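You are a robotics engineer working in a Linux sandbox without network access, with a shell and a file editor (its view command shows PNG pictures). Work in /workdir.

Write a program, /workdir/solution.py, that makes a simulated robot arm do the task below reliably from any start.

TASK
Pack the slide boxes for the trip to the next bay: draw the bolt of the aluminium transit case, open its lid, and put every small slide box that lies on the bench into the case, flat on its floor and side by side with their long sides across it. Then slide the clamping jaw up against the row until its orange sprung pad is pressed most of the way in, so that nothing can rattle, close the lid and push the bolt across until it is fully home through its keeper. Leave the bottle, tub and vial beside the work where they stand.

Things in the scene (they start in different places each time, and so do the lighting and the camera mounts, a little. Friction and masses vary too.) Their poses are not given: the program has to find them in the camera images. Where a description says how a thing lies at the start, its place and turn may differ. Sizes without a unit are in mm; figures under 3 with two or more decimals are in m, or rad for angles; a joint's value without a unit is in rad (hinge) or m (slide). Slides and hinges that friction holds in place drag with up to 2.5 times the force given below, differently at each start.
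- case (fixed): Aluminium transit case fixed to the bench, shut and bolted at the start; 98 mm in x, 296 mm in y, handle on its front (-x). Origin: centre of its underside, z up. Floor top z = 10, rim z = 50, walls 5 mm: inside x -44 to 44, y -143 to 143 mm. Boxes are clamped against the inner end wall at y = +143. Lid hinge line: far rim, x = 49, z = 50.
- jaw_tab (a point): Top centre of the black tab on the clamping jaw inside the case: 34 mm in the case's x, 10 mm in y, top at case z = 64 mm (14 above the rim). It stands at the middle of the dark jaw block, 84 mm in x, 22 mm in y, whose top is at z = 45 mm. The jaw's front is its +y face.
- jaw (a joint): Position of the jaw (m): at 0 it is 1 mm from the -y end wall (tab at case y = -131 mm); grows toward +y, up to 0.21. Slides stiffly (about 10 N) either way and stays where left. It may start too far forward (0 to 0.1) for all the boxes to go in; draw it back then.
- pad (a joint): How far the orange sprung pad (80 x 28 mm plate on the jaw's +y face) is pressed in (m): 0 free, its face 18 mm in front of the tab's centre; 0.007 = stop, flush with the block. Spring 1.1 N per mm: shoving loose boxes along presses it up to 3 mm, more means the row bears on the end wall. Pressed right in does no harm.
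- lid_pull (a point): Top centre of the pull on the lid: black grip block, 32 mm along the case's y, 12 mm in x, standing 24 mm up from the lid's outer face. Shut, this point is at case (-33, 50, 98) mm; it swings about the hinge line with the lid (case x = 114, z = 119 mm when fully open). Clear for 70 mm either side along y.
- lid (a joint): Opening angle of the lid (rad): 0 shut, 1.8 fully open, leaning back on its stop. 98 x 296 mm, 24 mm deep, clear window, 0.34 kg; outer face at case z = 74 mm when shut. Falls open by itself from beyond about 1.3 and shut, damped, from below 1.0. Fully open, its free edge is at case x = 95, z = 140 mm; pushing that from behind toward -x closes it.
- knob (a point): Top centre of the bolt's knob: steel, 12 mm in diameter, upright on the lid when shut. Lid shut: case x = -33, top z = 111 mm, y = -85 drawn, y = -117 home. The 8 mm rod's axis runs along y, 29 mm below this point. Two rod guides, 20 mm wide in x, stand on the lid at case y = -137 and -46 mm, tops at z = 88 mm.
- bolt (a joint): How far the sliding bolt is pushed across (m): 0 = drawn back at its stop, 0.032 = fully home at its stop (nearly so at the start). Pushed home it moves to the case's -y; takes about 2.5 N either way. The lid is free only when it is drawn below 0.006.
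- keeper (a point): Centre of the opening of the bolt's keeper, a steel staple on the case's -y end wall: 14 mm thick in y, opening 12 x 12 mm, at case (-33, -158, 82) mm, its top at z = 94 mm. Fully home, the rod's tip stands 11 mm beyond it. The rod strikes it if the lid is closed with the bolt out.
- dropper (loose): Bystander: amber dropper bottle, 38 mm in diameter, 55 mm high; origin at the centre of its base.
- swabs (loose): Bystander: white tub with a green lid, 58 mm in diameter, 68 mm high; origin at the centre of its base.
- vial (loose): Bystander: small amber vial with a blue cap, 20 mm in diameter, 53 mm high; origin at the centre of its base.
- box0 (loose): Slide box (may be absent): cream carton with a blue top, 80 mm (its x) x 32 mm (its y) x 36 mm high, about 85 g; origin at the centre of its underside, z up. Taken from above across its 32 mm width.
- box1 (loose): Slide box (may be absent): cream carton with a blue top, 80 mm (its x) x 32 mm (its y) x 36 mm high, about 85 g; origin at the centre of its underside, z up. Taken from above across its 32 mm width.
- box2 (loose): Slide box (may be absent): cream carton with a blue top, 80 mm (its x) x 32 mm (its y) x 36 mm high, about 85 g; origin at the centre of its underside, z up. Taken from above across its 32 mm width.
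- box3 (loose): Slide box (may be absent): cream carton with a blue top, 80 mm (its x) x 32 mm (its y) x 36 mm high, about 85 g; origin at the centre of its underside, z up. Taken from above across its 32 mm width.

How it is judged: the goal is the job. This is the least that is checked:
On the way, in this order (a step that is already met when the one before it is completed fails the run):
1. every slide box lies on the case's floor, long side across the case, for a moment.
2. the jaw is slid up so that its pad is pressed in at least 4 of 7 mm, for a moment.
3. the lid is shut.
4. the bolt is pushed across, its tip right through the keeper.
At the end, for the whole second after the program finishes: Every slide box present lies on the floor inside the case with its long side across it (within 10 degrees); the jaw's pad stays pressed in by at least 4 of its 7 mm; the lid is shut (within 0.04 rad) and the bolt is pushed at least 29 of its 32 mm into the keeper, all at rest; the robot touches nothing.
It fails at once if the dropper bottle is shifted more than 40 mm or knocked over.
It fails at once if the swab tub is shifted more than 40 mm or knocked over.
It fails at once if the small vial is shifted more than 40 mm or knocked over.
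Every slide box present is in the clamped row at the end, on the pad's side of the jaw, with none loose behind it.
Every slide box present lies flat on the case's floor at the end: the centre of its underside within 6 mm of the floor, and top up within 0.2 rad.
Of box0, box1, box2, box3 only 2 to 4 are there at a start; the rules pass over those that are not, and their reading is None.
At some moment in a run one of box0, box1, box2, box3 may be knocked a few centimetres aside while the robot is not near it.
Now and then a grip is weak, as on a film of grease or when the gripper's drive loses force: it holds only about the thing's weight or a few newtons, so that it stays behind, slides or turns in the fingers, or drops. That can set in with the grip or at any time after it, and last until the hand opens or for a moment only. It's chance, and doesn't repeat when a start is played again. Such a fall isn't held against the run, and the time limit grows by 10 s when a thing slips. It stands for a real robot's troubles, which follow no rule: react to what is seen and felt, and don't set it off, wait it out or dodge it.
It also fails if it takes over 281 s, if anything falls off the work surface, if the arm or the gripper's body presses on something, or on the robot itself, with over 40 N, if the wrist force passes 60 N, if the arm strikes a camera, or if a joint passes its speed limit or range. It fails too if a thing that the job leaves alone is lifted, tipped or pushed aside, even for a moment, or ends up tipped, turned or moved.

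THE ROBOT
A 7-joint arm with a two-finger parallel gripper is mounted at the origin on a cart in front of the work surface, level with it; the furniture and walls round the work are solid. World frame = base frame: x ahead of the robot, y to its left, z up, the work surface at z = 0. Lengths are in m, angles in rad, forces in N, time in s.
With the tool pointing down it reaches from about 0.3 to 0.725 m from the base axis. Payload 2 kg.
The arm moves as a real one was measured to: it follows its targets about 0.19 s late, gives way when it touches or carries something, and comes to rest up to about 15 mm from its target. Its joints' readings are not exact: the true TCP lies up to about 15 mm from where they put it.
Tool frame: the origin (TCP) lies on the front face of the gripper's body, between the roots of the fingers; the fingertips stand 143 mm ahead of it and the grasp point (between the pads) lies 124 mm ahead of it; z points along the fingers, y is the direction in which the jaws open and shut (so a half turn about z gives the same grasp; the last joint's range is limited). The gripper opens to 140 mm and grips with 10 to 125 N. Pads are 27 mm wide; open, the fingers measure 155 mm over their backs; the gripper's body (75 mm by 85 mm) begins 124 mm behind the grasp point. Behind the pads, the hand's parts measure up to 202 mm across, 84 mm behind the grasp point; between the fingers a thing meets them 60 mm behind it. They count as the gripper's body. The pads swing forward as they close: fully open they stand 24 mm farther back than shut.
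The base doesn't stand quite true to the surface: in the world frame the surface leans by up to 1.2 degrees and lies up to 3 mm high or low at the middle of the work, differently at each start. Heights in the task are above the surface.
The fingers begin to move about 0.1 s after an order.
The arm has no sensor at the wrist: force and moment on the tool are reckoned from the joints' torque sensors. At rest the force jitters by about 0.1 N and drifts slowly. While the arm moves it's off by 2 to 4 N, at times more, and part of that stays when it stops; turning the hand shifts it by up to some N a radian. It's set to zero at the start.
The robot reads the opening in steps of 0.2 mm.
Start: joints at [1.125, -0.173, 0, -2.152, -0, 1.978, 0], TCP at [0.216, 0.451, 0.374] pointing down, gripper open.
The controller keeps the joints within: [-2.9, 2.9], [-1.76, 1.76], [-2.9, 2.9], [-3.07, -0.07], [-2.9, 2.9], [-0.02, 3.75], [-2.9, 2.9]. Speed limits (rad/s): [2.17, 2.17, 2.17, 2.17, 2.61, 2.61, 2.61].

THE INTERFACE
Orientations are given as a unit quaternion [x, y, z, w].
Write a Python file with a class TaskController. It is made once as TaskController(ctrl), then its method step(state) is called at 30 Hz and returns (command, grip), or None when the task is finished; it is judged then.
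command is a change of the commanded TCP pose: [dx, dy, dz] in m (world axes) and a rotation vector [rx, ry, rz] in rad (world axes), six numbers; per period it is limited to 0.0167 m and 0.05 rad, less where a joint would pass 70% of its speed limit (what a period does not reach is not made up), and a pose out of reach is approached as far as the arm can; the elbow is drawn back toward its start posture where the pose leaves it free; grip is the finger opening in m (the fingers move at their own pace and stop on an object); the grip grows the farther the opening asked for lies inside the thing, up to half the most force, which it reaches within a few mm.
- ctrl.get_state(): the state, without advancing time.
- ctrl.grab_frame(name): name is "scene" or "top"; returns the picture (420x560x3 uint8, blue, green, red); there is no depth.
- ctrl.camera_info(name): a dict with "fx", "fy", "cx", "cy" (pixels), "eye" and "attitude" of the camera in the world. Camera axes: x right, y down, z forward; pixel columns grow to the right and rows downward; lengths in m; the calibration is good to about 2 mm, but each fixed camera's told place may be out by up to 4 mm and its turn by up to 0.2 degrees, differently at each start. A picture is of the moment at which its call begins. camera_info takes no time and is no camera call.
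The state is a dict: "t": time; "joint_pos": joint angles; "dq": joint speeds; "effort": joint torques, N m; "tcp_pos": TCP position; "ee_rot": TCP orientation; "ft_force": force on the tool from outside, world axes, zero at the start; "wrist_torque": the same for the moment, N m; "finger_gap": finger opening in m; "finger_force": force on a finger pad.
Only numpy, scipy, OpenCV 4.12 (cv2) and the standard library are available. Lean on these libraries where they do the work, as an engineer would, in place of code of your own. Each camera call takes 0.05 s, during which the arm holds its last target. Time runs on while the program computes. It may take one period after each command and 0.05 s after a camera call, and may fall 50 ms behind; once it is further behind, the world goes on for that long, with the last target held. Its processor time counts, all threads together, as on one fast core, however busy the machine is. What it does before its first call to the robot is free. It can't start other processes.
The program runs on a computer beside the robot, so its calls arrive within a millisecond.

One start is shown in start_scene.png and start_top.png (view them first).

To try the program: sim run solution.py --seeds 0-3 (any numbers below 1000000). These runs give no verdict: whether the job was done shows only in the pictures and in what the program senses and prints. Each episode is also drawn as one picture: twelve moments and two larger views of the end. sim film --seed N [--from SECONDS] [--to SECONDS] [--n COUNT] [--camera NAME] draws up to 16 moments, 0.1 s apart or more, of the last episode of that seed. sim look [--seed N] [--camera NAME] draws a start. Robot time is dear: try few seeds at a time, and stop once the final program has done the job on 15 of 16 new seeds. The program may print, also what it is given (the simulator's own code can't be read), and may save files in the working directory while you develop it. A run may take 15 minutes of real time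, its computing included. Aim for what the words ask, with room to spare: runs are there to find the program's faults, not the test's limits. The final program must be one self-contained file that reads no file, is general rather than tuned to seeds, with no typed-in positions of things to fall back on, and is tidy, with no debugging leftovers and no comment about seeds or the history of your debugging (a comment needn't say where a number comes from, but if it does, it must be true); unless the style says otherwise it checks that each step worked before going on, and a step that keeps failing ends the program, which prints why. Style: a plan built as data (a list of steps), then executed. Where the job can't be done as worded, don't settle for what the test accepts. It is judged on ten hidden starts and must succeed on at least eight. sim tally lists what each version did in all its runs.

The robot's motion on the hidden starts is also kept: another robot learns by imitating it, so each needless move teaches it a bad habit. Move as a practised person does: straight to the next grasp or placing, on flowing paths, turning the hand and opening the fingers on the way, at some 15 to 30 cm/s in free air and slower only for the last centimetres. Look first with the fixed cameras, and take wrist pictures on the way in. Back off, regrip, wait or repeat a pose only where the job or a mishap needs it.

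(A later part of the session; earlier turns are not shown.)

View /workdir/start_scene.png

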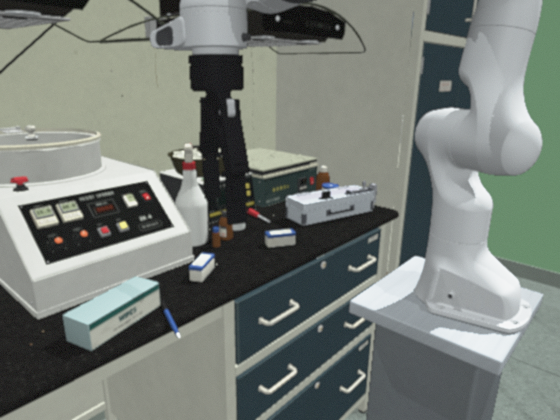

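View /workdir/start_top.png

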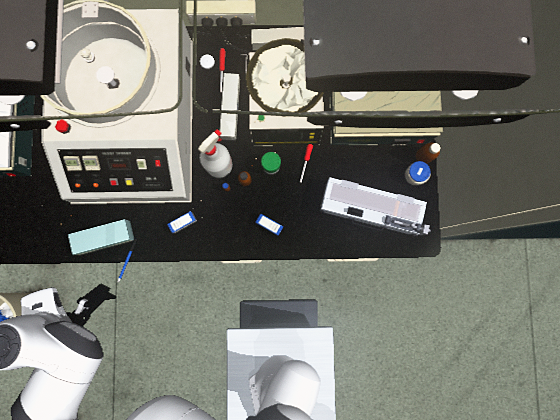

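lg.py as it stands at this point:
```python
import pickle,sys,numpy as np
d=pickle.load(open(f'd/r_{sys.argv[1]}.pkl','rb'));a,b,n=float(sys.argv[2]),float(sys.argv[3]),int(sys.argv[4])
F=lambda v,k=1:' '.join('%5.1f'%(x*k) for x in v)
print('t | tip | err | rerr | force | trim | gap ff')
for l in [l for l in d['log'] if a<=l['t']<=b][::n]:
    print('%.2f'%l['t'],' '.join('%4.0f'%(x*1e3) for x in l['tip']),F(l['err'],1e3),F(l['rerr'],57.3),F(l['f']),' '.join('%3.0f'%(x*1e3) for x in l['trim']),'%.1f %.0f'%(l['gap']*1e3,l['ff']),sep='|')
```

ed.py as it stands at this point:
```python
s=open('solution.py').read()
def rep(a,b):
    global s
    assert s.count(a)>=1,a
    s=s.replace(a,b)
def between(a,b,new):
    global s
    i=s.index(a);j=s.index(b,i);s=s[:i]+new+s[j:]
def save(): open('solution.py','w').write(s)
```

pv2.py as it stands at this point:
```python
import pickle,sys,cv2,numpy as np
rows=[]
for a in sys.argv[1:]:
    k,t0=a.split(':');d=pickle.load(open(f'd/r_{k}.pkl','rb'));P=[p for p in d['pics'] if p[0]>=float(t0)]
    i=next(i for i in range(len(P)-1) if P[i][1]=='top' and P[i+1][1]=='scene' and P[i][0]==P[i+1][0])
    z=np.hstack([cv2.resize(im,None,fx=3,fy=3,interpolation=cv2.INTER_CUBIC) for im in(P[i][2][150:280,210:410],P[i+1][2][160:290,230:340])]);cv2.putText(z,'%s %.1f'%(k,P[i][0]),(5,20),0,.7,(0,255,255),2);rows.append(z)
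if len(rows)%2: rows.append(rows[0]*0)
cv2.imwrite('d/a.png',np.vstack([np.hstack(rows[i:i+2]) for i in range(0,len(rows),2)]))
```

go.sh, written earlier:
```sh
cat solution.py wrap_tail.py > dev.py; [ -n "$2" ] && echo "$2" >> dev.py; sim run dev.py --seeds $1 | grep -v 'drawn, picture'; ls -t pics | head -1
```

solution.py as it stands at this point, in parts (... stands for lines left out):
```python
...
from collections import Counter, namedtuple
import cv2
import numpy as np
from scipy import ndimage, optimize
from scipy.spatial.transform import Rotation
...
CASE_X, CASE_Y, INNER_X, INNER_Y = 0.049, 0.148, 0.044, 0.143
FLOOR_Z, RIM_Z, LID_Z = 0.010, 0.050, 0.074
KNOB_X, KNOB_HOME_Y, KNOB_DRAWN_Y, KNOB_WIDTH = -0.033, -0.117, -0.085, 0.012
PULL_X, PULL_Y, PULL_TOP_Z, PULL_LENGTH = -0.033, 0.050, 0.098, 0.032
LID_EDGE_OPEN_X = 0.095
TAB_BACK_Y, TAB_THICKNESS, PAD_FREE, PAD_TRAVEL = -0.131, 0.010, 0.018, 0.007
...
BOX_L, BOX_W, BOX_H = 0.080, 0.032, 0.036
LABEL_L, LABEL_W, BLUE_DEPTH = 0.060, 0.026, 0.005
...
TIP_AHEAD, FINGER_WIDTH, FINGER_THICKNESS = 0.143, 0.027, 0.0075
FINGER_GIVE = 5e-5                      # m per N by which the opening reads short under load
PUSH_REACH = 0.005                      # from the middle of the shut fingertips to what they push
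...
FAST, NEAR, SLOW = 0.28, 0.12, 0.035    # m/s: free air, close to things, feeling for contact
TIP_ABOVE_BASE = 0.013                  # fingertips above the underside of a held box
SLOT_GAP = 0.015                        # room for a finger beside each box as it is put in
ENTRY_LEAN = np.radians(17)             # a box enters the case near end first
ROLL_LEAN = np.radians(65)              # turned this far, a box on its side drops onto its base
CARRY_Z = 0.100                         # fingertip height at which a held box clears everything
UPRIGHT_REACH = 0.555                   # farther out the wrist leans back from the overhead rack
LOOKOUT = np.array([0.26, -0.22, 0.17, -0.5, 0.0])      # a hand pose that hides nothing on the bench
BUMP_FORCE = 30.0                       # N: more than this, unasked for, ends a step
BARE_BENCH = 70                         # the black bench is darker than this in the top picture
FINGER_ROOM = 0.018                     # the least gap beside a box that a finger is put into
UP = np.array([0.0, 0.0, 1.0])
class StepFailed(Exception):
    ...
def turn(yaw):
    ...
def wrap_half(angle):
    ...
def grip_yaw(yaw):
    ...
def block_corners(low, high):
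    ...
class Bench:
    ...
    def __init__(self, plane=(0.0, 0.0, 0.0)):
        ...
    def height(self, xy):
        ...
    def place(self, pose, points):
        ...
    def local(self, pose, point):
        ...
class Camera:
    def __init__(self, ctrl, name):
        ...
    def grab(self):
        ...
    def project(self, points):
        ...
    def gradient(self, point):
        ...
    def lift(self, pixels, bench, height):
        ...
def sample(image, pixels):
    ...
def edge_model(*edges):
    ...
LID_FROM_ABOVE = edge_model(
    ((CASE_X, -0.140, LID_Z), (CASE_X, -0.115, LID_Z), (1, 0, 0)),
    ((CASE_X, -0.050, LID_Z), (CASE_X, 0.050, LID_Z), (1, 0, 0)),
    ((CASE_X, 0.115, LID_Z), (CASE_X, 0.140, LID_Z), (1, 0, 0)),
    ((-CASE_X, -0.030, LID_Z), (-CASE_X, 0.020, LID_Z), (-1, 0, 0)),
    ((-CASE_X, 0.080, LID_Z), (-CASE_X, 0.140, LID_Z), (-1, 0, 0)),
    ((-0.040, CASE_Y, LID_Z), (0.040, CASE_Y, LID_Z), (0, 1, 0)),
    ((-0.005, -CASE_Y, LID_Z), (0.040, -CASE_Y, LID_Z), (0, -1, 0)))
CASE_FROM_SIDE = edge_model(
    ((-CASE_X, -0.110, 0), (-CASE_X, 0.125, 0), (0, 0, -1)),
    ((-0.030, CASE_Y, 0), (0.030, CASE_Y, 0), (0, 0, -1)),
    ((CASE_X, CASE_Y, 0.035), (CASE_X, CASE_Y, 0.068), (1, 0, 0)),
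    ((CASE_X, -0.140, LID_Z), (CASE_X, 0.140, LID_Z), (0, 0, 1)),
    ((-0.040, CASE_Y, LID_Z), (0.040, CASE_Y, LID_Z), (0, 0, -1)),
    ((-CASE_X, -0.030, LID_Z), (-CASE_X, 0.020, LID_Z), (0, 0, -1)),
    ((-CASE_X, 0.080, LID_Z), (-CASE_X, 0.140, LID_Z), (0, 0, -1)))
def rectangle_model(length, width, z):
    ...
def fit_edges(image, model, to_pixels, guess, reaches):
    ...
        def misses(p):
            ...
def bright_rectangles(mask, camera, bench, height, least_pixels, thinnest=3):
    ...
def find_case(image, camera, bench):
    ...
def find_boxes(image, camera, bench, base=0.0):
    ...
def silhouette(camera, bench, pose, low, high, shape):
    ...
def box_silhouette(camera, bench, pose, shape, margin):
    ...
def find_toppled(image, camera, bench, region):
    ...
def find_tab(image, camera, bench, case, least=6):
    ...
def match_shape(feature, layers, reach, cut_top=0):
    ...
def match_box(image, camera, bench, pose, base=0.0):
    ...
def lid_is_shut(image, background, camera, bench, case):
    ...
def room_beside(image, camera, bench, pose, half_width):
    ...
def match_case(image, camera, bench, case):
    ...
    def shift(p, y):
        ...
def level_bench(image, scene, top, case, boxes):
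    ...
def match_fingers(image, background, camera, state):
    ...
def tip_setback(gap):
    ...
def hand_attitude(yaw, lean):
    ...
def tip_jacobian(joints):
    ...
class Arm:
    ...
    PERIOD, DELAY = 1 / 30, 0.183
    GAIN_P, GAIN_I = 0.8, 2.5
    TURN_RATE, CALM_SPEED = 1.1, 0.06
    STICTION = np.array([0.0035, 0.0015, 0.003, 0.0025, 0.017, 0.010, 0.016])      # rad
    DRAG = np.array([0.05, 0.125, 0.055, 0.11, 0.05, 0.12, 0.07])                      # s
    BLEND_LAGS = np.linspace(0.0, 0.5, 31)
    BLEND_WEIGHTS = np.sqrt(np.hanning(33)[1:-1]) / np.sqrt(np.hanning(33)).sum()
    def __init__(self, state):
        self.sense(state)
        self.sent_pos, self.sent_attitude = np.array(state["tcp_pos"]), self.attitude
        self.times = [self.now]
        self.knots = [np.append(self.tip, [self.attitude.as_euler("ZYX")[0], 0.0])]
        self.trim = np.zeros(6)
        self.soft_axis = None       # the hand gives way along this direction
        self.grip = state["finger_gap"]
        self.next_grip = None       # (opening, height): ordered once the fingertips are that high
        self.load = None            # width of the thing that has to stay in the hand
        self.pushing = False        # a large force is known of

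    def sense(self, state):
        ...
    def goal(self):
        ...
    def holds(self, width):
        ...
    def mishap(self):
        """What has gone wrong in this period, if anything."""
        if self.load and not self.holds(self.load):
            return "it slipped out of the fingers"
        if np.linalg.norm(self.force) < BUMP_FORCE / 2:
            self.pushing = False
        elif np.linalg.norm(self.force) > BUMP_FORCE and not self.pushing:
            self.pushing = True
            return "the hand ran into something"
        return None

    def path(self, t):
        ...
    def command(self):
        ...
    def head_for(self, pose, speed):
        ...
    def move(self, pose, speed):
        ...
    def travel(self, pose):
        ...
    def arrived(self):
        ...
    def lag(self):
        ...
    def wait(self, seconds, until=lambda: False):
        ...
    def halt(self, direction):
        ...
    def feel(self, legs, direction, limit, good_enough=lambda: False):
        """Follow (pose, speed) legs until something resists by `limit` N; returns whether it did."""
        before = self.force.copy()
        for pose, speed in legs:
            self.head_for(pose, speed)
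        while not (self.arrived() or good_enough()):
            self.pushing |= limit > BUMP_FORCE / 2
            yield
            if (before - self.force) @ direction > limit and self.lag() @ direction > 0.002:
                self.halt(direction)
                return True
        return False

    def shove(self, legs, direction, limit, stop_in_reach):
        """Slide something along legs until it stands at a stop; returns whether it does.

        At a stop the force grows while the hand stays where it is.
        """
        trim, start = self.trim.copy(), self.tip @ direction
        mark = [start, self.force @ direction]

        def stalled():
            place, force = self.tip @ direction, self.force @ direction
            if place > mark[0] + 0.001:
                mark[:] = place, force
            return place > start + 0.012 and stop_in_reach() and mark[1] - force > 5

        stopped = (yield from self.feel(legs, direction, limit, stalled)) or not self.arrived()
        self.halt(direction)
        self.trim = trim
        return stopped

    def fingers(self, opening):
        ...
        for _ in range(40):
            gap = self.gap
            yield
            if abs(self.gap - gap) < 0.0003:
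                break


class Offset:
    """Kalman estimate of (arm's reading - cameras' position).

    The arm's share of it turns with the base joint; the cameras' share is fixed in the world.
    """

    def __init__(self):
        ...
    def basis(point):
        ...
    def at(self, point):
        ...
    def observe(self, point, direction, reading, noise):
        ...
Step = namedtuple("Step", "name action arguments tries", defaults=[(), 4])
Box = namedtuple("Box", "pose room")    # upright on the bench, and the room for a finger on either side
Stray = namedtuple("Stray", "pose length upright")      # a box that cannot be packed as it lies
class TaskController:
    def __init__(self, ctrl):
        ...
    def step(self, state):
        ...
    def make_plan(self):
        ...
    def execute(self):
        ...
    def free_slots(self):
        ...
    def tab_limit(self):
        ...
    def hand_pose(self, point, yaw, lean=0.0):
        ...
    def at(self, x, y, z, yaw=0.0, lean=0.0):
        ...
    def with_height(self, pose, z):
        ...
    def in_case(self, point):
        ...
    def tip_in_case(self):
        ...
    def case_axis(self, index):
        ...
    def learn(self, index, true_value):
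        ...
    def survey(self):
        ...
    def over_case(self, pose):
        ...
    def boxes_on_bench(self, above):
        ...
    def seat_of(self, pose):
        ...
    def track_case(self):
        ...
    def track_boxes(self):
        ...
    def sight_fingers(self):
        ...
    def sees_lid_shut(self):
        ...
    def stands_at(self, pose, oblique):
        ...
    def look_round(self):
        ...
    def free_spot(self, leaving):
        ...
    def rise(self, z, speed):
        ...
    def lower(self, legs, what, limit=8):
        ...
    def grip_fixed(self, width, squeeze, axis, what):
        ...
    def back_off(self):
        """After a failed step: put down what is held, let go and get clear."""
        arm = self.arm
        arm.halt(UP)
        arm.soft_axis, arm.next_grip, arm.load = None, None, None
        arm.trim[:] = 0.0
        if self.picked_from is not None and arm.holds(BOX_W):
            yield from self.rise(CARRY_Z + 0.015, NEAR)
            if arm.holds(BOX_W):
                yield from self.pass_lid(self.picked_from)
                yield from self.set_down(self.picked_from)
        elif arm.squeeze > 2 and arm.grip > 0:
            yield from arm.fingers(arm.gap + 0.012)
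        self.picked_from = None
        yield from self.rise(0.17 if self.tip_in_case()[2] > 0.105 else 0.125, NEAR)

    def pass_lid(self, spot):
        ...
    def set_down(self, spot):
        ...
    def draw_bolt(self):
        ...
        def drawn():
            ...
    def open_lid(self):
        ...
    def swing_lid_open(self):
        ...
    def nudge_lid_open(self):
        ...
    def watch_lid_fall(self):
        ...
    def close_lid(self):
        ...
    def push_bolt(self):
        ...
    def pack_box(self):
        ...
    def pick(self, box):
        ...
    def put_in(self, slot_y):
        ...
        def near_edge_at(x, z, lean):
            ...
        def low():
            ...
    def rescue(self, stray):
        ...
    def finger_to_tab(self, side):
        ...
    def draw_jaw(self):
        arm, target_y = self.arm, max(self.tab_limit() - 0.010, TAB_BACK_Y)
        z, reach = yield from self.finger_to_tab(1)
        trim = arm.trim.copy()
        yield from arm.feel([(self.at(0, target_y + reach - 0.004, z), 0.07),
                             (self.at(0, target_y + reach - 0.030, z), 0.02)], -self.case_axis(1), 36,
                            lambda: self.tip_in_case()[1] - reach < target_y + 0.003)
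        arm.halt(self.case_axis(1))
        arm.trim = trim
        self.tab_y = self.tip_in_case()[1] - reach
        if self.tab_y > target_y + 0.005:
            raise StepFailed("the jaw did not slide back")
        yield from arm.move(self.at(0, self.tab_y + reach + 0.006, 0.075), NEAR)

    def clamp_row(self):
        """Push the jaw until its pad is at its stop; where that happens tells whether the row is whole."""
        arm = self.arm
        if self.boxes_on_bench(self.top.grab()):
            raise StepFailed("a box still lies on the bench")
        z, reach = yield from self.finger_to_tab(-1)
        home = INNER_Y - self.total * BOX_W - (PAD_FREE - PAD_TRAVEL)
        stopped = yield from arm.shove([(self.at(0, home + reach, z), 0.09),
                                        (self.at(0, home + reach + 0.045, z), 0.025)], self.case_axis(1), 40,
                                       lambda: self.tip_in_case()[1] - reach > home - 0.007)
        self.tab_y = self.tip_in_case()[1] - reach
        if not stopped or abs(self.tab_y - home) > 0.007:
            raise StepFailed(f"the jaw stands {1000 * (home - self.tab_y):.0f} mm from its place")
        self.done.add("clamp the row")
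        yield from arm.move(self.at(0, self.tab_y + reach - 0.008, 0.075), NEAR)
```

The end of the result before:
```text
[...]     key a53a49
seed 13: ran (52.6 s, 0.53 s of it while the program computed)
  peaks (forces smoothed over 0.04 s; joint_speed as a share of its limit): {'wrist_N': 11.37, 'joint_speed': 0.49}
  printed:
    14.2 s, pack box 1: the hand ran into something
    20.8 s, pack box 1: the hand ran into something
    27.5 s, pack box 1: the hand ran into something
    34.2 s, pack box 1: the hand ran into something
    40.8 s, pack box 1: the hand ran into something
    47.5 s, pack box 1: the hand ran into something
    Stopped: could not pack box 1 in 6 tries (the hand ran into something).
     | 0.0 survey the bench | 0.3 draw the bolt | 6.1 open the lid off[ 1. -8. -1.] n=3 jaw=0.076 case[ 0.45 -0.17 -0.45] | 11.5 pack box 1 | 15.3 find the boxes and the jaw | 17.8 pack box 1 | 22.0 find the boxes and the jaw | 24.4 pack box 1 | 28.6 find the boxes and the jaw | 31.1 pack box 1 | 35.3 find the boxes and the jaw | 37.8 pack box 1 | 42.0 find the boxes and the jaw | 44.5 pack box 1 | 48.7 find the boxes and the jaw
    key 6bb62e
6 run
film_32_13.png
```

```bash
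cd /workdir; python3 lg.py 7efacb 13.85 14.4 1; python3 lg.py 6bb62e 14 14.4 1;python3 - <<'E'
import pickle,numpy as np
for k in('58f802','4c529c','ebcc3b'):
    L=pickle.load(open(f'd/r_{k}.pkl','rb'))['log'];print([(round(l['t'],2),l['f'].round().tolist()) for l in L if np.linalg.norm(l['f'])>20 and l['gap']>.003])
E
```

```text
t | tip | err | rerr | force | trim | gap ff
13.92|  41  293   14|  1.5  -0.9   0.3| -0.0   0.0  -0.4| -2.9   6.7  -1.0|  3   1   2|59.9 0
13.95|  41  292   14|  1.7  -1.4   0.5| -0.0   0.0  -0.4| -3.4   6.7  -0.9|  3   1   2|59.9 0
13.98|  41  292   14|  1.8  -1.7   0.6| -0.0   0.0  -0.4| -3.0   6.4  -0.5|  2   2   2|59.9 0
14.02|  41  292   14|  1.8  -1.8   0.6| -0.0   0.0  -0.4| -2.9   6.6  -0.8|  2   2   2|54.1 0
14.05|  41  292   14|  1.8  -1.6   0.6| -0.1   0.0  -0.4| -3.2   6.6  -1.2|  2   2   2|45.9 0
14.08|  41  292   14|  1.6  -1.3   0.6| -0.1   0.0  -0.4| -3.3   6.7  -0.8|  2   2   2|37.6 0
14.12|  41  293   14|  1.3  -0.6   0.0| -0.1  -0.0  -0.3| -9.2   2.6  33.8| -0   0  -0|30.1 36
14.15|  41  293   15|  1.7   0.0   1.2| -0.0  -0.1  -0.3| -2.1   6.1  -0.5| -0   0  -0|28.7 63
14.18|  41  294   15|  1.7   0.6   1.5| -0.0  -0.2  -0.2| -2.7   6.0  -1.0| -0   0  -0|28.7 63
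14.22|  41  294   15|  1.3   0.9   1.4| -0.1  -0.1  -0.1| -2.6   6.5  -1.9| -1  -0  -0|28.7 63
14.25|  40  294   15|  0.8   1.0   1.0| -0.1  -0.1  -0.1| -2.8   6.6  -1.4| -1  -0  -0|34.8 0
14.28|  40  294   14|  0.3   0.8   0.6| -0.1  -0.1  -0.1| -2.7   6.0  -1.0| -1  -0  -0|41.0 0
14.32|  39  294   14|  0.0   0.3   0.2| -0.2  -0.0  -0.1| -2.5   6.3  -1.0| -1  -0  -0|42.0 0
14.35|  39  293   14| -0.2  -0.3  -0.2| -0.2  -0.0  -0.1| -2.4   6.1  -0.9| -1  -0  -0|42.0 0
14.38|  39  292   13| -0.2  -1.0  -0.5| -0.3   0.0  -0.2| -1.8   6.4  -1.3| -1  -0  -0|42.0 0
t | tip | err | rerr | force | trim | gap ff
14.03|-122  271   13|  1.4  -0.8   0.3|  0.1   0.1  -0.1|  0.4   2.7   1.7|  2   2   2|59.9 0
14.06|-122  271   13|  1.4  -0.9   0.3|  0.0   0.1  -0.1|  0.2   2.7   1.8|  2   2   2|54.1 0
14.09|-122  271   13|  1.4  -0.8   0.3|  0.0   0.1  -0.1|  0.2   2.6   1.6|  2   2   2|45.9 0
14.12|-122  271   13|  1.2  -0.6   0.3|  0.0   0.1  -0.1|  0.7   2.4   2.0|  2   2   2|37.6 0
14.16|-122  271   13|  1.0  -0.3  -0.0|  0.0   0.1  -0.0| -5.7  -4.6  36.1| -0   0   0|30.1 37
14.19|-122  272   14|  1.5   0.4   1.1|  0.1  -0.0   0.0|  1.6   3.4   2.1| -0  -0  -0|28.9 63
14.22|-122  273   15|  1.4   0.8   1.4|  0.1  -0.1   0.1|  1.2   2.2   1.5| -0  -0  -0|28.9 63
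14.26|-122  273   15|  1.1   1.0   1.3|  0.1  -0.1   0.1|  1.1   2.6   0.4| -0  -0  -0|28.9 63
14.29|-122  273   14|  0.7   0.9   1.0|  0.1  -0.0   0.2|  1.6   2.3   1.0| -0  -0  -0|34.8 0
14.32|-123  272   14|  0.4   0.7   0.7|  0.0  -0.0   0.2|  0.9   2.3   0.6| -1  -0  -0|41.0 0
14.36|-123  272   14|  0.2   0.4   0.4|  0.0   0.0   0.1|  1.2   2.8   0.6| -1  -0  -0|42.0 0
14.39|-123  272   13|  0.1  -0.1   0.1| -0.0   0.1   0.1|  1.3   3.1   0.4| -1  -0  -1|42.0 0
[(9.07, [2.0, -20.0, 12.0]), (14.25, [-5.0, -5.0, 32.0]), (20.95, [3.0, -13.0, 24.0]), (24.92, [-0.0, -6.0, 24.0]), (28.85, [-3.0, -6.0, 28.0]), (33.95, [-6.0, -8.0, 37.0])]
[(14.37, [-5.0, -4.0, 32.0]), (21.7, [-8.0, -6.0, 32.0]), (27.18, [-4.0, -7.0, 26.0]), (31.48, [-13.0, -6.0, 38.0]), (34.58, [-3.0, -9.0, 31.0]), (50.98, [-3.0, -7.0, 27.0])]
[(6.26, [-3.0, -21.0, 2.0]), (6.29, [-4.0, -22.0, 2.0]), (14.72, [-7.0, -5.0, 24.0]), (30.29, [-6.0, -10.0, 37.0]), (37.84, [-5.0, -7.0, 34.0]), (45.42, [-5.0, -9.0, 36.0]), (52.94, [-5.0, -10.0, 36.0]), (60.46, [-7.0, -10.0, 36.0]), (67.97, [-5.0, -8.0, 34.0])]
```

```bash
cd /workdir; python3 - <<'E'
from ed import *
between("        if np.linalg.norm(self.force) < BUMP_FORCE / 2:","    def path(",'''        self.strained = self.strained + 1 if np.linalg.norm(self.force) > BUMP_FORCE else 0
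        if self.strained == 3 and not self.pushing:
            return "the hand ran into something"
        return None

''')
rep("        self.pushing = False        # a large force is known of\n","        self.pushing = False        # a large force is expected\n        self.strained = 0           # periods for which the force has been large\n")
rep("            self.pushing |= limit > BUMP_FORCE / 2\n","")
between("    def shove(","    def wait_dummy" if 0 else "class Offset",'''    def shove(self, legs, direction, limit, stop_in_reach, far_enough=lambda: False):
        """Slide something along legs until it stands at a stop; returns whether it does.

        At a stop the force grows while the hand stays where it is.
        """
        trim, start = self.trim.copy(), self.tip @ direction
        mark = [start, self.force @ direction]

        def finished():
            place, force = self.tip @ direction, self.force @ direction
            if place > mark[0] + 0.001:
                mark[:] = place, force
            return far_enough() or place > start + 0.012 and stop_in_reach() and mark[1] - force > 5

        self.pushing = True
        stopped = (yield from self.feel(legs, direction, limit, finished)) or not self.arrived()
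        self.halt(direction)
        self.trim, self.pushing, self.strained = trim, False, 3
        return stopped

    def fingers(self, opening):
        """Go to an opening, gently when closing, and wait until the fingers stand still."""
        self.next_grip, self.load = None, None
        while self.grip > opening + 0.005:
            self.grip -= 0.005
            yield
        self.grip = opening
        yield from self.wait(0.13)
        for _ in range(40):
            gap = self.gap
            yield
            if abs(self.gap - gap) < 0.0003:
                break


''')
rep("self.trim, self.pushing, self.strained = trim, False, 3","self.trim, self.pushing, self.strained = trim, False, -10     # time for the force to ebb")
rep("self.strained + 1 if np.linalg.norm(self.force) > BUMP_FORCE else 0","self.strained + 1 if np.linalg.norm(self.force) > BUMP_FORCE else 0")
between("        trim = arm.trim.copy()\n        yield from arm.feel([(self.at(0, target_y","        self.tab_y = self.tip_in_case()[1] - reach\n        if self.tab_y > target_y",'''        yield from arm.shove([(self.at(0, target_y + reach - 0.004, z), 0.07),
                              (self.at(0, target_y + reach - 0.030, z), 0.02)], -self.case_axis(1), 36,
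                             lambda: self.tip_in_case()[1] - reach < TAB_BACK_Y + 0.005,
                             lambda: self.tip_in_case()[1] - reach < target_y + 0.003)
''')
rep("arm.soft_axis, arm.next_grip, arm.load = None, None, None","arm.soft_axis, arm.next_grip, arm.load, arm.pushing = None, None, None, False")
save()
E
sh go.sh 8-11
```

```text
seed 8: ran (65.82 s, 0.27 s of it while the program computed)
  peaks (forces smoothed over 0.04 s; joint_speed as a share of its limit): {'wrist_N': 48.21, 'joint_speed': 0.49}
  printed:
    40.1 s, pack box 4: it slipped out of the fingers
    Done: the boxes are clamped and the case is shut and bolted.
     | 0.0 survey the bench | 0.3 draw the bolt | 6.5 open the lid off[ 3. -7. -3.] n=4 jaw=0.048 case[ 0.44 -0.17 -0.32] | 12.0 pack box 1 x=-6.5 z=27.4 | 19.3 pack box 2 x=-5.7 z=22.0 | 27.4 pack box 3 x=-6.6 z=21.0 | 35.8 pack box 4 | 40.7 find the boxes and the jaw | 43.7 pack box 4 x=-4.8 z=19.5 | 53.3 clamp the row y=-4.1 | 57.5 close the lid (jaw err 1.9) | 60.7 push the bolt home y=-105.7
    key 7efacb
seed 9: ran (57.98 s, 0.26 s of it while the program computed)
  peaks (forces smoothed over 0.04 s; joint_speed as a share of its limit): {'wrist_N': 29.47, 'joint_speed': 0.53}
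  printed:
    Done: the boxes are clamped and the case is shut and bolted.
     | 0.0 survey the bench | 0.3 draw the bolt y=-80.7 | 6.8 open the lid off[-3. -9.  4.] n=4 jaw=0.013 case[ 0.47 -0.2  -0.32] | 12.3 pack box 1 x=-4.1 z=24.6 | 19.7 pack box 2 x=-2.8 z=23.9 | 27.4 pack box 3 x=-6.1 z=22.5 | 36.2 pack box 4 x=-3.5 z=22.0 | 45.8 clamp the row y=-4.7 | 50.2 close the lid (jaw err 1.3) | 53.3 push the bolt home y=-105.9
    key ebcc3b
seed 10: ran (42.42 s, 0.2 s of it while the program computed)
  peaks (forces smoothed over 0.04 s; joint_speed as a share of its limit): {'wrist_N': 25.86, 'joint_speed': 0.49}
  printed:
    Done: the boxes are clamped and the case is shut and bolted.
     | 0.0 survey the bench | 0.3 draw the bolt | 6.4 open the lid off[ 3. -8.  0.] n=2 jaw=0.016 case[ 0.45 -0.22 -0.48] | 11.8 pack box 1 x=-8.5 z=22.1 | 20.4 pack box 2 x=-8.0 z=22.1 | 28.9 clamp the row y=58.5 | 34.2 close the lid (jaw err 0.5) | 37.3 push the bolt home y=-106.1
    key 312290
seed 11: ran (68.21 s, 0.34 s of it while the program computed)
  peaks (forces smoothed over 0.04 s; joint_speed as a share of its limit): {'wrist_N': 45.64, 'joint_speed': 0.5}
  printed:
    26.1 s, pack box 2: it slipped out of the fingers
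    Done: the boxes are clamped and the case is shut and bolted.
     | 0.0 survey the bench | 0.3 draw the bolt y=-83.2 | 6.7 open the lid off[ 6. -6. -1.] n=4 jaw=0.069 case[ 0.43 -0.2  -0.51] | 12.1 draw the jaw back y=-73.7 | 15.2 pack box 1 x=-3.2 z=23.7 | 22.7 pack box 2 | 26.8 find the boxes and the jaw | 29.2 pack box 2 x=-8.8 z=22.0 | 37.2 pack box 3 x=-9.8 z=21.7 | 46.0 pack box 4 x=-9.9 z=23.0 | 55.9 clamp the row y=-4.1 | 60.0 close the lid (jaw err 1.9) | 63.1 push the bolt home y=-105.1
    key 8dc6e3
4 run
film_36_11.png
```

```bash
cd /workdir; python3 lg.py 7efacb 39.2 40.4 2; python3 lg.py 7efacb 56.3 57.8 2; python3 lg.py 8dc6e3 25.2 26.3 2;python3 lg.py 8dc6e3 59.2 60.3 2; python3 lg.py 7efacb 17.5 19.3 3; python3 pv2.py 7efacb:40 8dc6e3:26
```

View /workdir/pics/film_36_11.png

```text
t | tip | err | rerr | force | trim | gap ff
39.23|-189  443   13|  1.8  -1.7   0.1| -0.2   0.1  -0.1| -2.7   5.2   0.3|  1   2   2|45.9 0
39.29|-190  443   13|  0.8  -0.8   0.1| -0.2   0.1   0.1| -2.5   5.3   0.7|  1   3   2|35.9 0
39.36|-190  444   14|  0.4   0.2   0.7| -0.1  -0.0   0.2| -2.6   5.6   0.3|  1   3   2|28.9 62
39.42|-191  445   14|  0.1   0.4   0.7| -0.2  -0.1   0.3| -2.9   5.2  -0.2|  1   3   2|28.9 62
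39.49|-190  444   14|  0.2   0.1   0.5| -0.2  -0.1   0.3| -3.6   5.3   1.6|  1   2   1|28.9 62
39.56|-190  444   14|  0.4   0.0   0.5| -0.2  -0.1   0.3| -3.1   5.3  -0.4|  1   2   1|30.2 32
39.62|-190  444   13|  0.9  -0.5   0.3| -0.3  -0.1   0.3| -3.4   5.1   0.4|  1   3   1|31.0 13
39.69|-190  443   13|  1.1  -0.7   0.0| -0.3  -0.1   0.1| -3.4   4.9   0.7|  0   3   1|31.0 12
39.76|-190  444   13|  1.0  -0.6  -1.0| -0.2  -0.0  -0.1| -3.4   4.2  -1.6|  0   3   1|31.0 12
39.83|-190  444   14|  1.1  -0.0  -3.0| -0.1   0.0  -0.3| -3.8   4.4  -2.3|  0   3   1|31.0 11
39.89|-189  445   18|  1.4   0.4  -5.2|  0.0  -0.0  -0.4| -3.7   4.9  -3.6|  0   3   2|31.0 11
39.96|-189  445   24|  1.8   0.4  -6.2| -0.1  -0.1  -0.3| -3.0   4.5  -3.6|  0   3   2|31.0 9
40.02|-188  445   36|  2.6   0.6  -5.2| -0.2  -0.1  -0.3| -1.4   4.2  -3.0|  0   3   2|31.0 7
40.09|-187  445   51|  3.9   1.2   7.9| -0.2  -0.2  -0.3| -1.0   4.1  -1.8| -1  -0  -1|20.4 0
40.16|-185  446   67|  5.2   1.8  24.0|  0.0  -0.5  -0.3| -1.2   3.8   2.2| -1  -0  -4|20.0 0
40.23|-184  447   77|  6.6   2.5  33.8|  0.4  -0.9  -0.4| -0.5   5.0   4.9| -2  -1  -9|20.0 0
40.29|-186  445   74|  4.6   0.7  30.5|  0.4  -0.9  -0.3| -1.0   4.3   4.0| -3  -1 -14|20.0 0
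40.36|-191  442   58| -0.0  -2.5  14.8|  0.1  -0.4  -0.2| -2.1   4.2   2.3| -3  -1 -17|20.0 0
t | tip | err | rerr | force | trim | gap ff
56.33|   2  -27   50|  1.9 -13.3   0.1| -0.6   0.0   0.1| -3.3  -8.7   1.4| -0  17   2|-0.0 7
56.39|   2  -21   50|  1.9 -12.2   0.1| -0.6   0.0   0.1| -4.1  -8.6   0.9| -1  18   2|-0.0 7
56.46|   2  -17   50|  1.9 -10.8   0.1| -0.6   0.0   0.2| -3.2  -9.3   1.4| -1  20   2|-0.0 7
56.52|   2  -13   50|  2.0  -9.4   0.1| -0.6   0.0   0.2| -3.4  -8.2   0.7| -1  21   2|-0.0 7
56.59|   2  -10   50|  2.0  -8.6   0.1| -0.6   0.0   0.2| -2.7  -8.8   0.4| -1  22   2|-0.0 8
56.66|   2   -9   50|  1.9  -9.3   0.1| -0.6   0.0   0.1| -2.5  -9.6   0.3| -2  24   2|-0.0 8
56.73|   2   -9   50|  1.9 -10.9   0.2| -0.6  -0.0   0.1| -2.4 -10.1  -0.1| -2  25   2|-0.0 8
56.79|   2   -8   50|  1.9 -12.2   0.2| -0.6  -0.1   0.0| -2.3 -11.1  -0.0| -2  27   2|-0.0 8
56.86|   2   -7   50|  1.9 -12.9   0.2| -0.6  -0.1  -0.0| -2.0 -12.4  -0.0| -3  29   2|-0.0 9
56.92|   2   -6   50|  1.9 -12.9   0.2| -0.6  -0.1  -0.0| -2.2 -14.4   0.9| -3  31   2|-0.0 10
56.99|   2   -4   50|  1.9 -13.5   0.2| -0.6  -0.1  -0.0| -3.0 -20.2   1.4| -3  33   2|-0.0 13
57.06|   2   -5   50|  1.9 -15.2   0.2| -0.6  -0.1  -0.1| -2.6 -19.4   0.9| -3  35   2|-0.0 12
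57.12|   2   -4   50|  1.9 -16.8   0.2| -0.6  -0.1  -0.1| -2.6 -20.6   0.9| -4  37   2|-0.0 13
57.19|   2   -4   50|  1.9 -18.2   0.2| -0.6  -0.1  -0.2| -2.8 -23.3   0.5| -4  40   2|-0.0 14
57.26|   2   -4   50|  1.9 -19.8   0.3| -0.7  -0.1  -0.3| -3.0 -25.2   0.7| -4  43   2|-0.0 15
57.33|   2   -4   50|  1.9   0.1   0.3| -0.7  -0.1  -0.3| -3.3 -27.4   0.6|  2   0   1|-0.0 16
57.39|   2   -4   50|  1.9  -0.4   0.3| -1.0  -0.1  -0.1| -2.6 -22.1   1.3|  2   0   1|-0.0 13
57.46|   2   -5   50|  1.9  -1.0   0.4| -1.2  -0.1   0.1| -1.4 -13.0   0.5|  1   1   1|-0.0 10
57.52|   2   -6   50|  1.8  -2.3   0.3| -1.1  -0.1   0.1| -0.8   2.4   0.4|  1   1   1|-0.0 2
57.59|   2   -7   50|  1.7  -2.5  -0.4| -0.5  -0.1   0.1| -1.4   5.0  -1.5|  1   1   1|-0.0 0
57.66|   1   -7   50|  0.7  -2.5  -2.1|  0.1   0.0   0.1| -2.0   4.9  -1.5|  1   1   1|-0.0 0
57.73|  -0   -9   52| -0.3  -3.0  -3.8|  0.3   0.2   0.2| -2.6   5.0  -1.9|  1   2   2|0.0 0
57.79|  -0   -9   56| -0.5  -2.2  -4.6|  0.3   0.3   0.3| -3.0   4.4  -3.3|  1   2   2|-0.0 0
t | tip | err | rerr | force | trim | gap ff
25.21|-147  271   14|  0.0  -0.4   0.9|  0.1   0.4   0.3|  0.9  -2.2  -0.8|  0   4   1|55.8 0
25.27|-147  271   14| -0.1  -0.3   0.9|  0.1   0.4   0.3|  1.0  -2.5  -0.8|  0   4   1|45.9 0
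25.34|-147  272   14| -0.3  -0.0   0.9|  0.1   0.4   0.3|  0.9  -2.8  -1.2|  0   4   1|35.9 0
25.41|-147  272   15| -0.0   0.6   1.6|  0.2   0.3   0.2|  1.3  -2.6   0.2|  0   4   1|28.9 63
25.48|-147  273   15| -0.2   0.9   1.7|  0.2   0.2   0.2|  1.2  -2.6  -1.4|  0   4   1|28.9 63
25.54|-147  272   14| -0.6   0.7   1.4|  0.1   0.3   0.2|  1.1  -3.2   0.8|  0   4   0|28.9 63
25.61|-147  272   14| -0.6   0.7   1.4|  0.1   0.3   0.1|  1.2  -2.9   1.1|  1   4   0|28.9 64
25.68|-147  272   14| -0.5   0.7   1.4|  0.1   0.2   0.1|  1.6  -2.6  -0.2|  1   4  -0|29.9 45
25.74|-147  272   14| -0.7   0.3   1.0|  0.1   0.3   0.1|  0.7  -2.9  -0.1|  1   4  -0|31.2 6
25.81|-147  272   14| -0.7   0.1  -0.2|  0.1   0.3   0.1|  1.1  -2.7   0.0|  1   4  -0|31.4 5
25.88|-147  272   15| -0.4   0.3  -2.6|  0.1   0.2   0.1|  1.1  -2.7  -0.7|  1   4  -0|31.4 4
25.94|-147  272   18| -0.1   0.4  -5.2|  0.1   0.2   0.1|  1.7  -2.2  -1.4|  1   4   0|31.4 4
26.01|-146  272   24|  0.2   0.2  -6.6| -0.0   0.2   0.1|  1.4  -3.8  -2.1|  1   4   0|31.4 4
26.07|-146  272   35|  1.1   0.4  -5.9| -0.2   0.2   0.2| -0.5  -2.4  -1.3|  1   4   0|31.4 3
26.14|-144  273   50|  3.1   1.0   7.8| -0.3   0.0   0.1| -2.6  -1.7   0.8| -0  -0  -1|20.8 0
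26.21|-140  273   66|  6.2   1.0  23.9| -0.1  -0.4  -0.0| -1.8  -1.1   3.0| -1  -0  -4|20.0 0
26.27|-138  273   76|  9.0   0.8  33.8|  0.3  -1.0  -0.2| -0.2  -2.5   5.5| -3  -0  -9|20.0 0
t | tip | err | rerr | force | trim | gap ff
59.20|   1   -9   51|  1.3  -8.1   0.6| -0.5   0.0   0.2|  0.1 -17.3   3.0| -1  25   1|-0.0 8
59.27|   1   -9   51|  1.3  -9.6   0.7| -0.5   0.0   0.1| -0.2 -17.4   3.1| -1  27   1|-0.0 8
59.33|   1   -8   51|  1.3 -11.2   0.7| -0.5   0.0   0.0| -0.3 -18.1   3.0| -1  28   1|-0.0 8
59.40|   1   -8   51|  1.3 -12.2   0.7| -0.5   0.0  -0.0| -0.4 -19.0   2.6| -1  30   1|-0.0 8
59.47|   1   -6   51|  1.3 -12.5   0.7| -0.5  -0.0  -0.1| -0.3 -20.3   2.3| -2  32   1|-0.0 9
59.53|   1   -5   51|  1.3 -12.5   0.7| -0.5  -0.0  -0.1|  0.2 -21.9   1.5| -2  34   1|-0.0 10
59.60|   1   -5   51|  1.3 -14.0   0.7| -0.6  -0.0  -0.1| -0.4 -23.9   2.9| -2  36   1|-0.0 11
59.67|   1   -4   51|  1.3 -15.5   0.7| -0.6  -0.0  -0.1| -0.3 -25.7   2.9| -2  38   0|-0.0 12
59.73|   1   -4   51|  1.3 -17.1   0.8| -0.6  -0.0  -0.2| -0.2 -27.6   3.1| -2  40   0|-0.0 13
59.80|   1   -4   51|  1.3 -18.6   0.8| -0.7  -0.1  -0.2| -0.1 -29.6   3.4| -3  43   0|-0.0 14
59.87|   1   -4   51|  1.3   0.1   0.8| -0.9  -0.1  -0.1| -0.2 -31.6   3.9|  1   4   1|-0.0 15
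59.93|   1   -4   51|  1.4  -0.3   0.8| -1.1  -0.1  -0.0| -0.7 -27.0   5.2|  0   4   1|-0.0 13
60.00|   1   -5   51|  1.4  -1.0   0.8| -1.2  -0.1   0.1| -1.8 -17.3   6.5|  0   5   1|-0.0 9
60.07|   1   -6   51|  1.4  -2.1   0.7| -1.0  -0.1   0.1| -1.4  -3.3   4.3|  0   5   1|-0.0 2
60.13|   1   -7   51|  1.2  -2.3  -0.0| -0.3   0.0   0.1| -0.6  -0.9   0.6| -0   5   1|-0.0 0
60.20|   1   -7   51|  0.7  -2.2  -1.7|  0.3   0.1   0.2| -1.1  -1.0   0.3| -0   5   1|-0.0 0
60.27|   0   -8   52|  0.0  -2.3  -3.6|  0.4   0.2   0.2| -1.0  -1.0  -0.3| -0   6   1|-0.0 0
t | tip | err | rerr | force | trim | gap ff
17.51|  -7  114   61|  0.0   2.0   0.4|  0.2  -0.1   0.1|  0.3   6.3  -2.4| -0   0   4|28.2 68
17.61|  -7  114   63| -0.8   2.3   2.9|  0.3  -0.5   0.1| -1.6   6.9  -2.6|  0  -0   3|28.2 68
17.71|  -7  114   63| -0.7   1.8   3.2|  0.3  -0.5   0.0| -2.0   7.1  -2.4|  0  -1   2|28.2 68
17.81|  -7  113   62| -0.5   1.0   2.4|  0.2  -0.5  -0.1| -2.0   6.4  -2.1|  0  -1   1|28.2 68
17.91|  -6  112   61| -0.4  -0.5   1.9| -0.1  -0.4  -0.2| -0.7   6.9  -1.5|  1  -1   1|28.2 68
18.01|  -6  109   58| -0.3  -3.1   2.0| -0.5  -0.3  -0.3| -0.7   7.6  -1.0|  1  -1   1|28.2 68
18.11|  -5  107   55| -0.4  -5.4   2.3| -0.7  -0.2  -0.3| -0.2   6.8  -0.4|  1   0   0|28.2 68
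18.21|  -4  106   51| -0.8  -5.9   2.3| -0.6  -0.1  -0.3|  0.2   6.6  -0.7|  1   1  -0|28.2 68
18.31|  -4  107   46| -1.3  -4.7   1.3| -0.4  -0.0  -0.2|  1.2   6.4  -1.4|  1   2  -1|28.2 68
18.41|  -3  109   40| -2.2  -2.7  -0.4| -0.3   0.1  -0.1|  1.1   6.7  -2.0|  1   3  -1|28.2 68
18.51|  -3  111   34| -3.0  -1.1  -2.4| -0.2   0.2  -0.2| -0.8   6.5  -0.7|  2   3  -0|28.2 68
18.61|  -3  112   29| -3.2  -0.3  -4.0| -0.1   0.2  -0.2| -1.1   6.7  -1.2|  3   3   0|28.2 68
18.71|   1  112   28|  0.3   0.1  -0.7| -0.0  -0.2  -0.2| -1.5   6.1  -1.3|  3   3   1|28.2 68
18.81|   4  112   27|  2.6   0.4  -0.0| -0.0  -0.4  -0.2| -6.3   5.1  10.8|  2   3   0|28.2 69
18.91|   4  112   27|  2.5   0.4   0.0| -0.0  -0.4  -0.2| -4.4   5.6   5.9|  2   3  -0|28.2 69
19.01|   3  112   27|  2.0   0.4  -0.4| -0.0  -0.3  -0.1| -2.8   6.3  -0.8|  1   3   0|38.9 0
19.11|   3  112   27|  1.8   0.3  -0.7| -0.0  -0.3  -0.1| -2.8   6.1  -1.0|  1   3   0|38.9 0
19.21|   2  112   27|  1.4   0.2  -0.8| -0.1  -0.2  -0.1| -2.7   6.1  -0.7|  0   3   0|38.9 0
```

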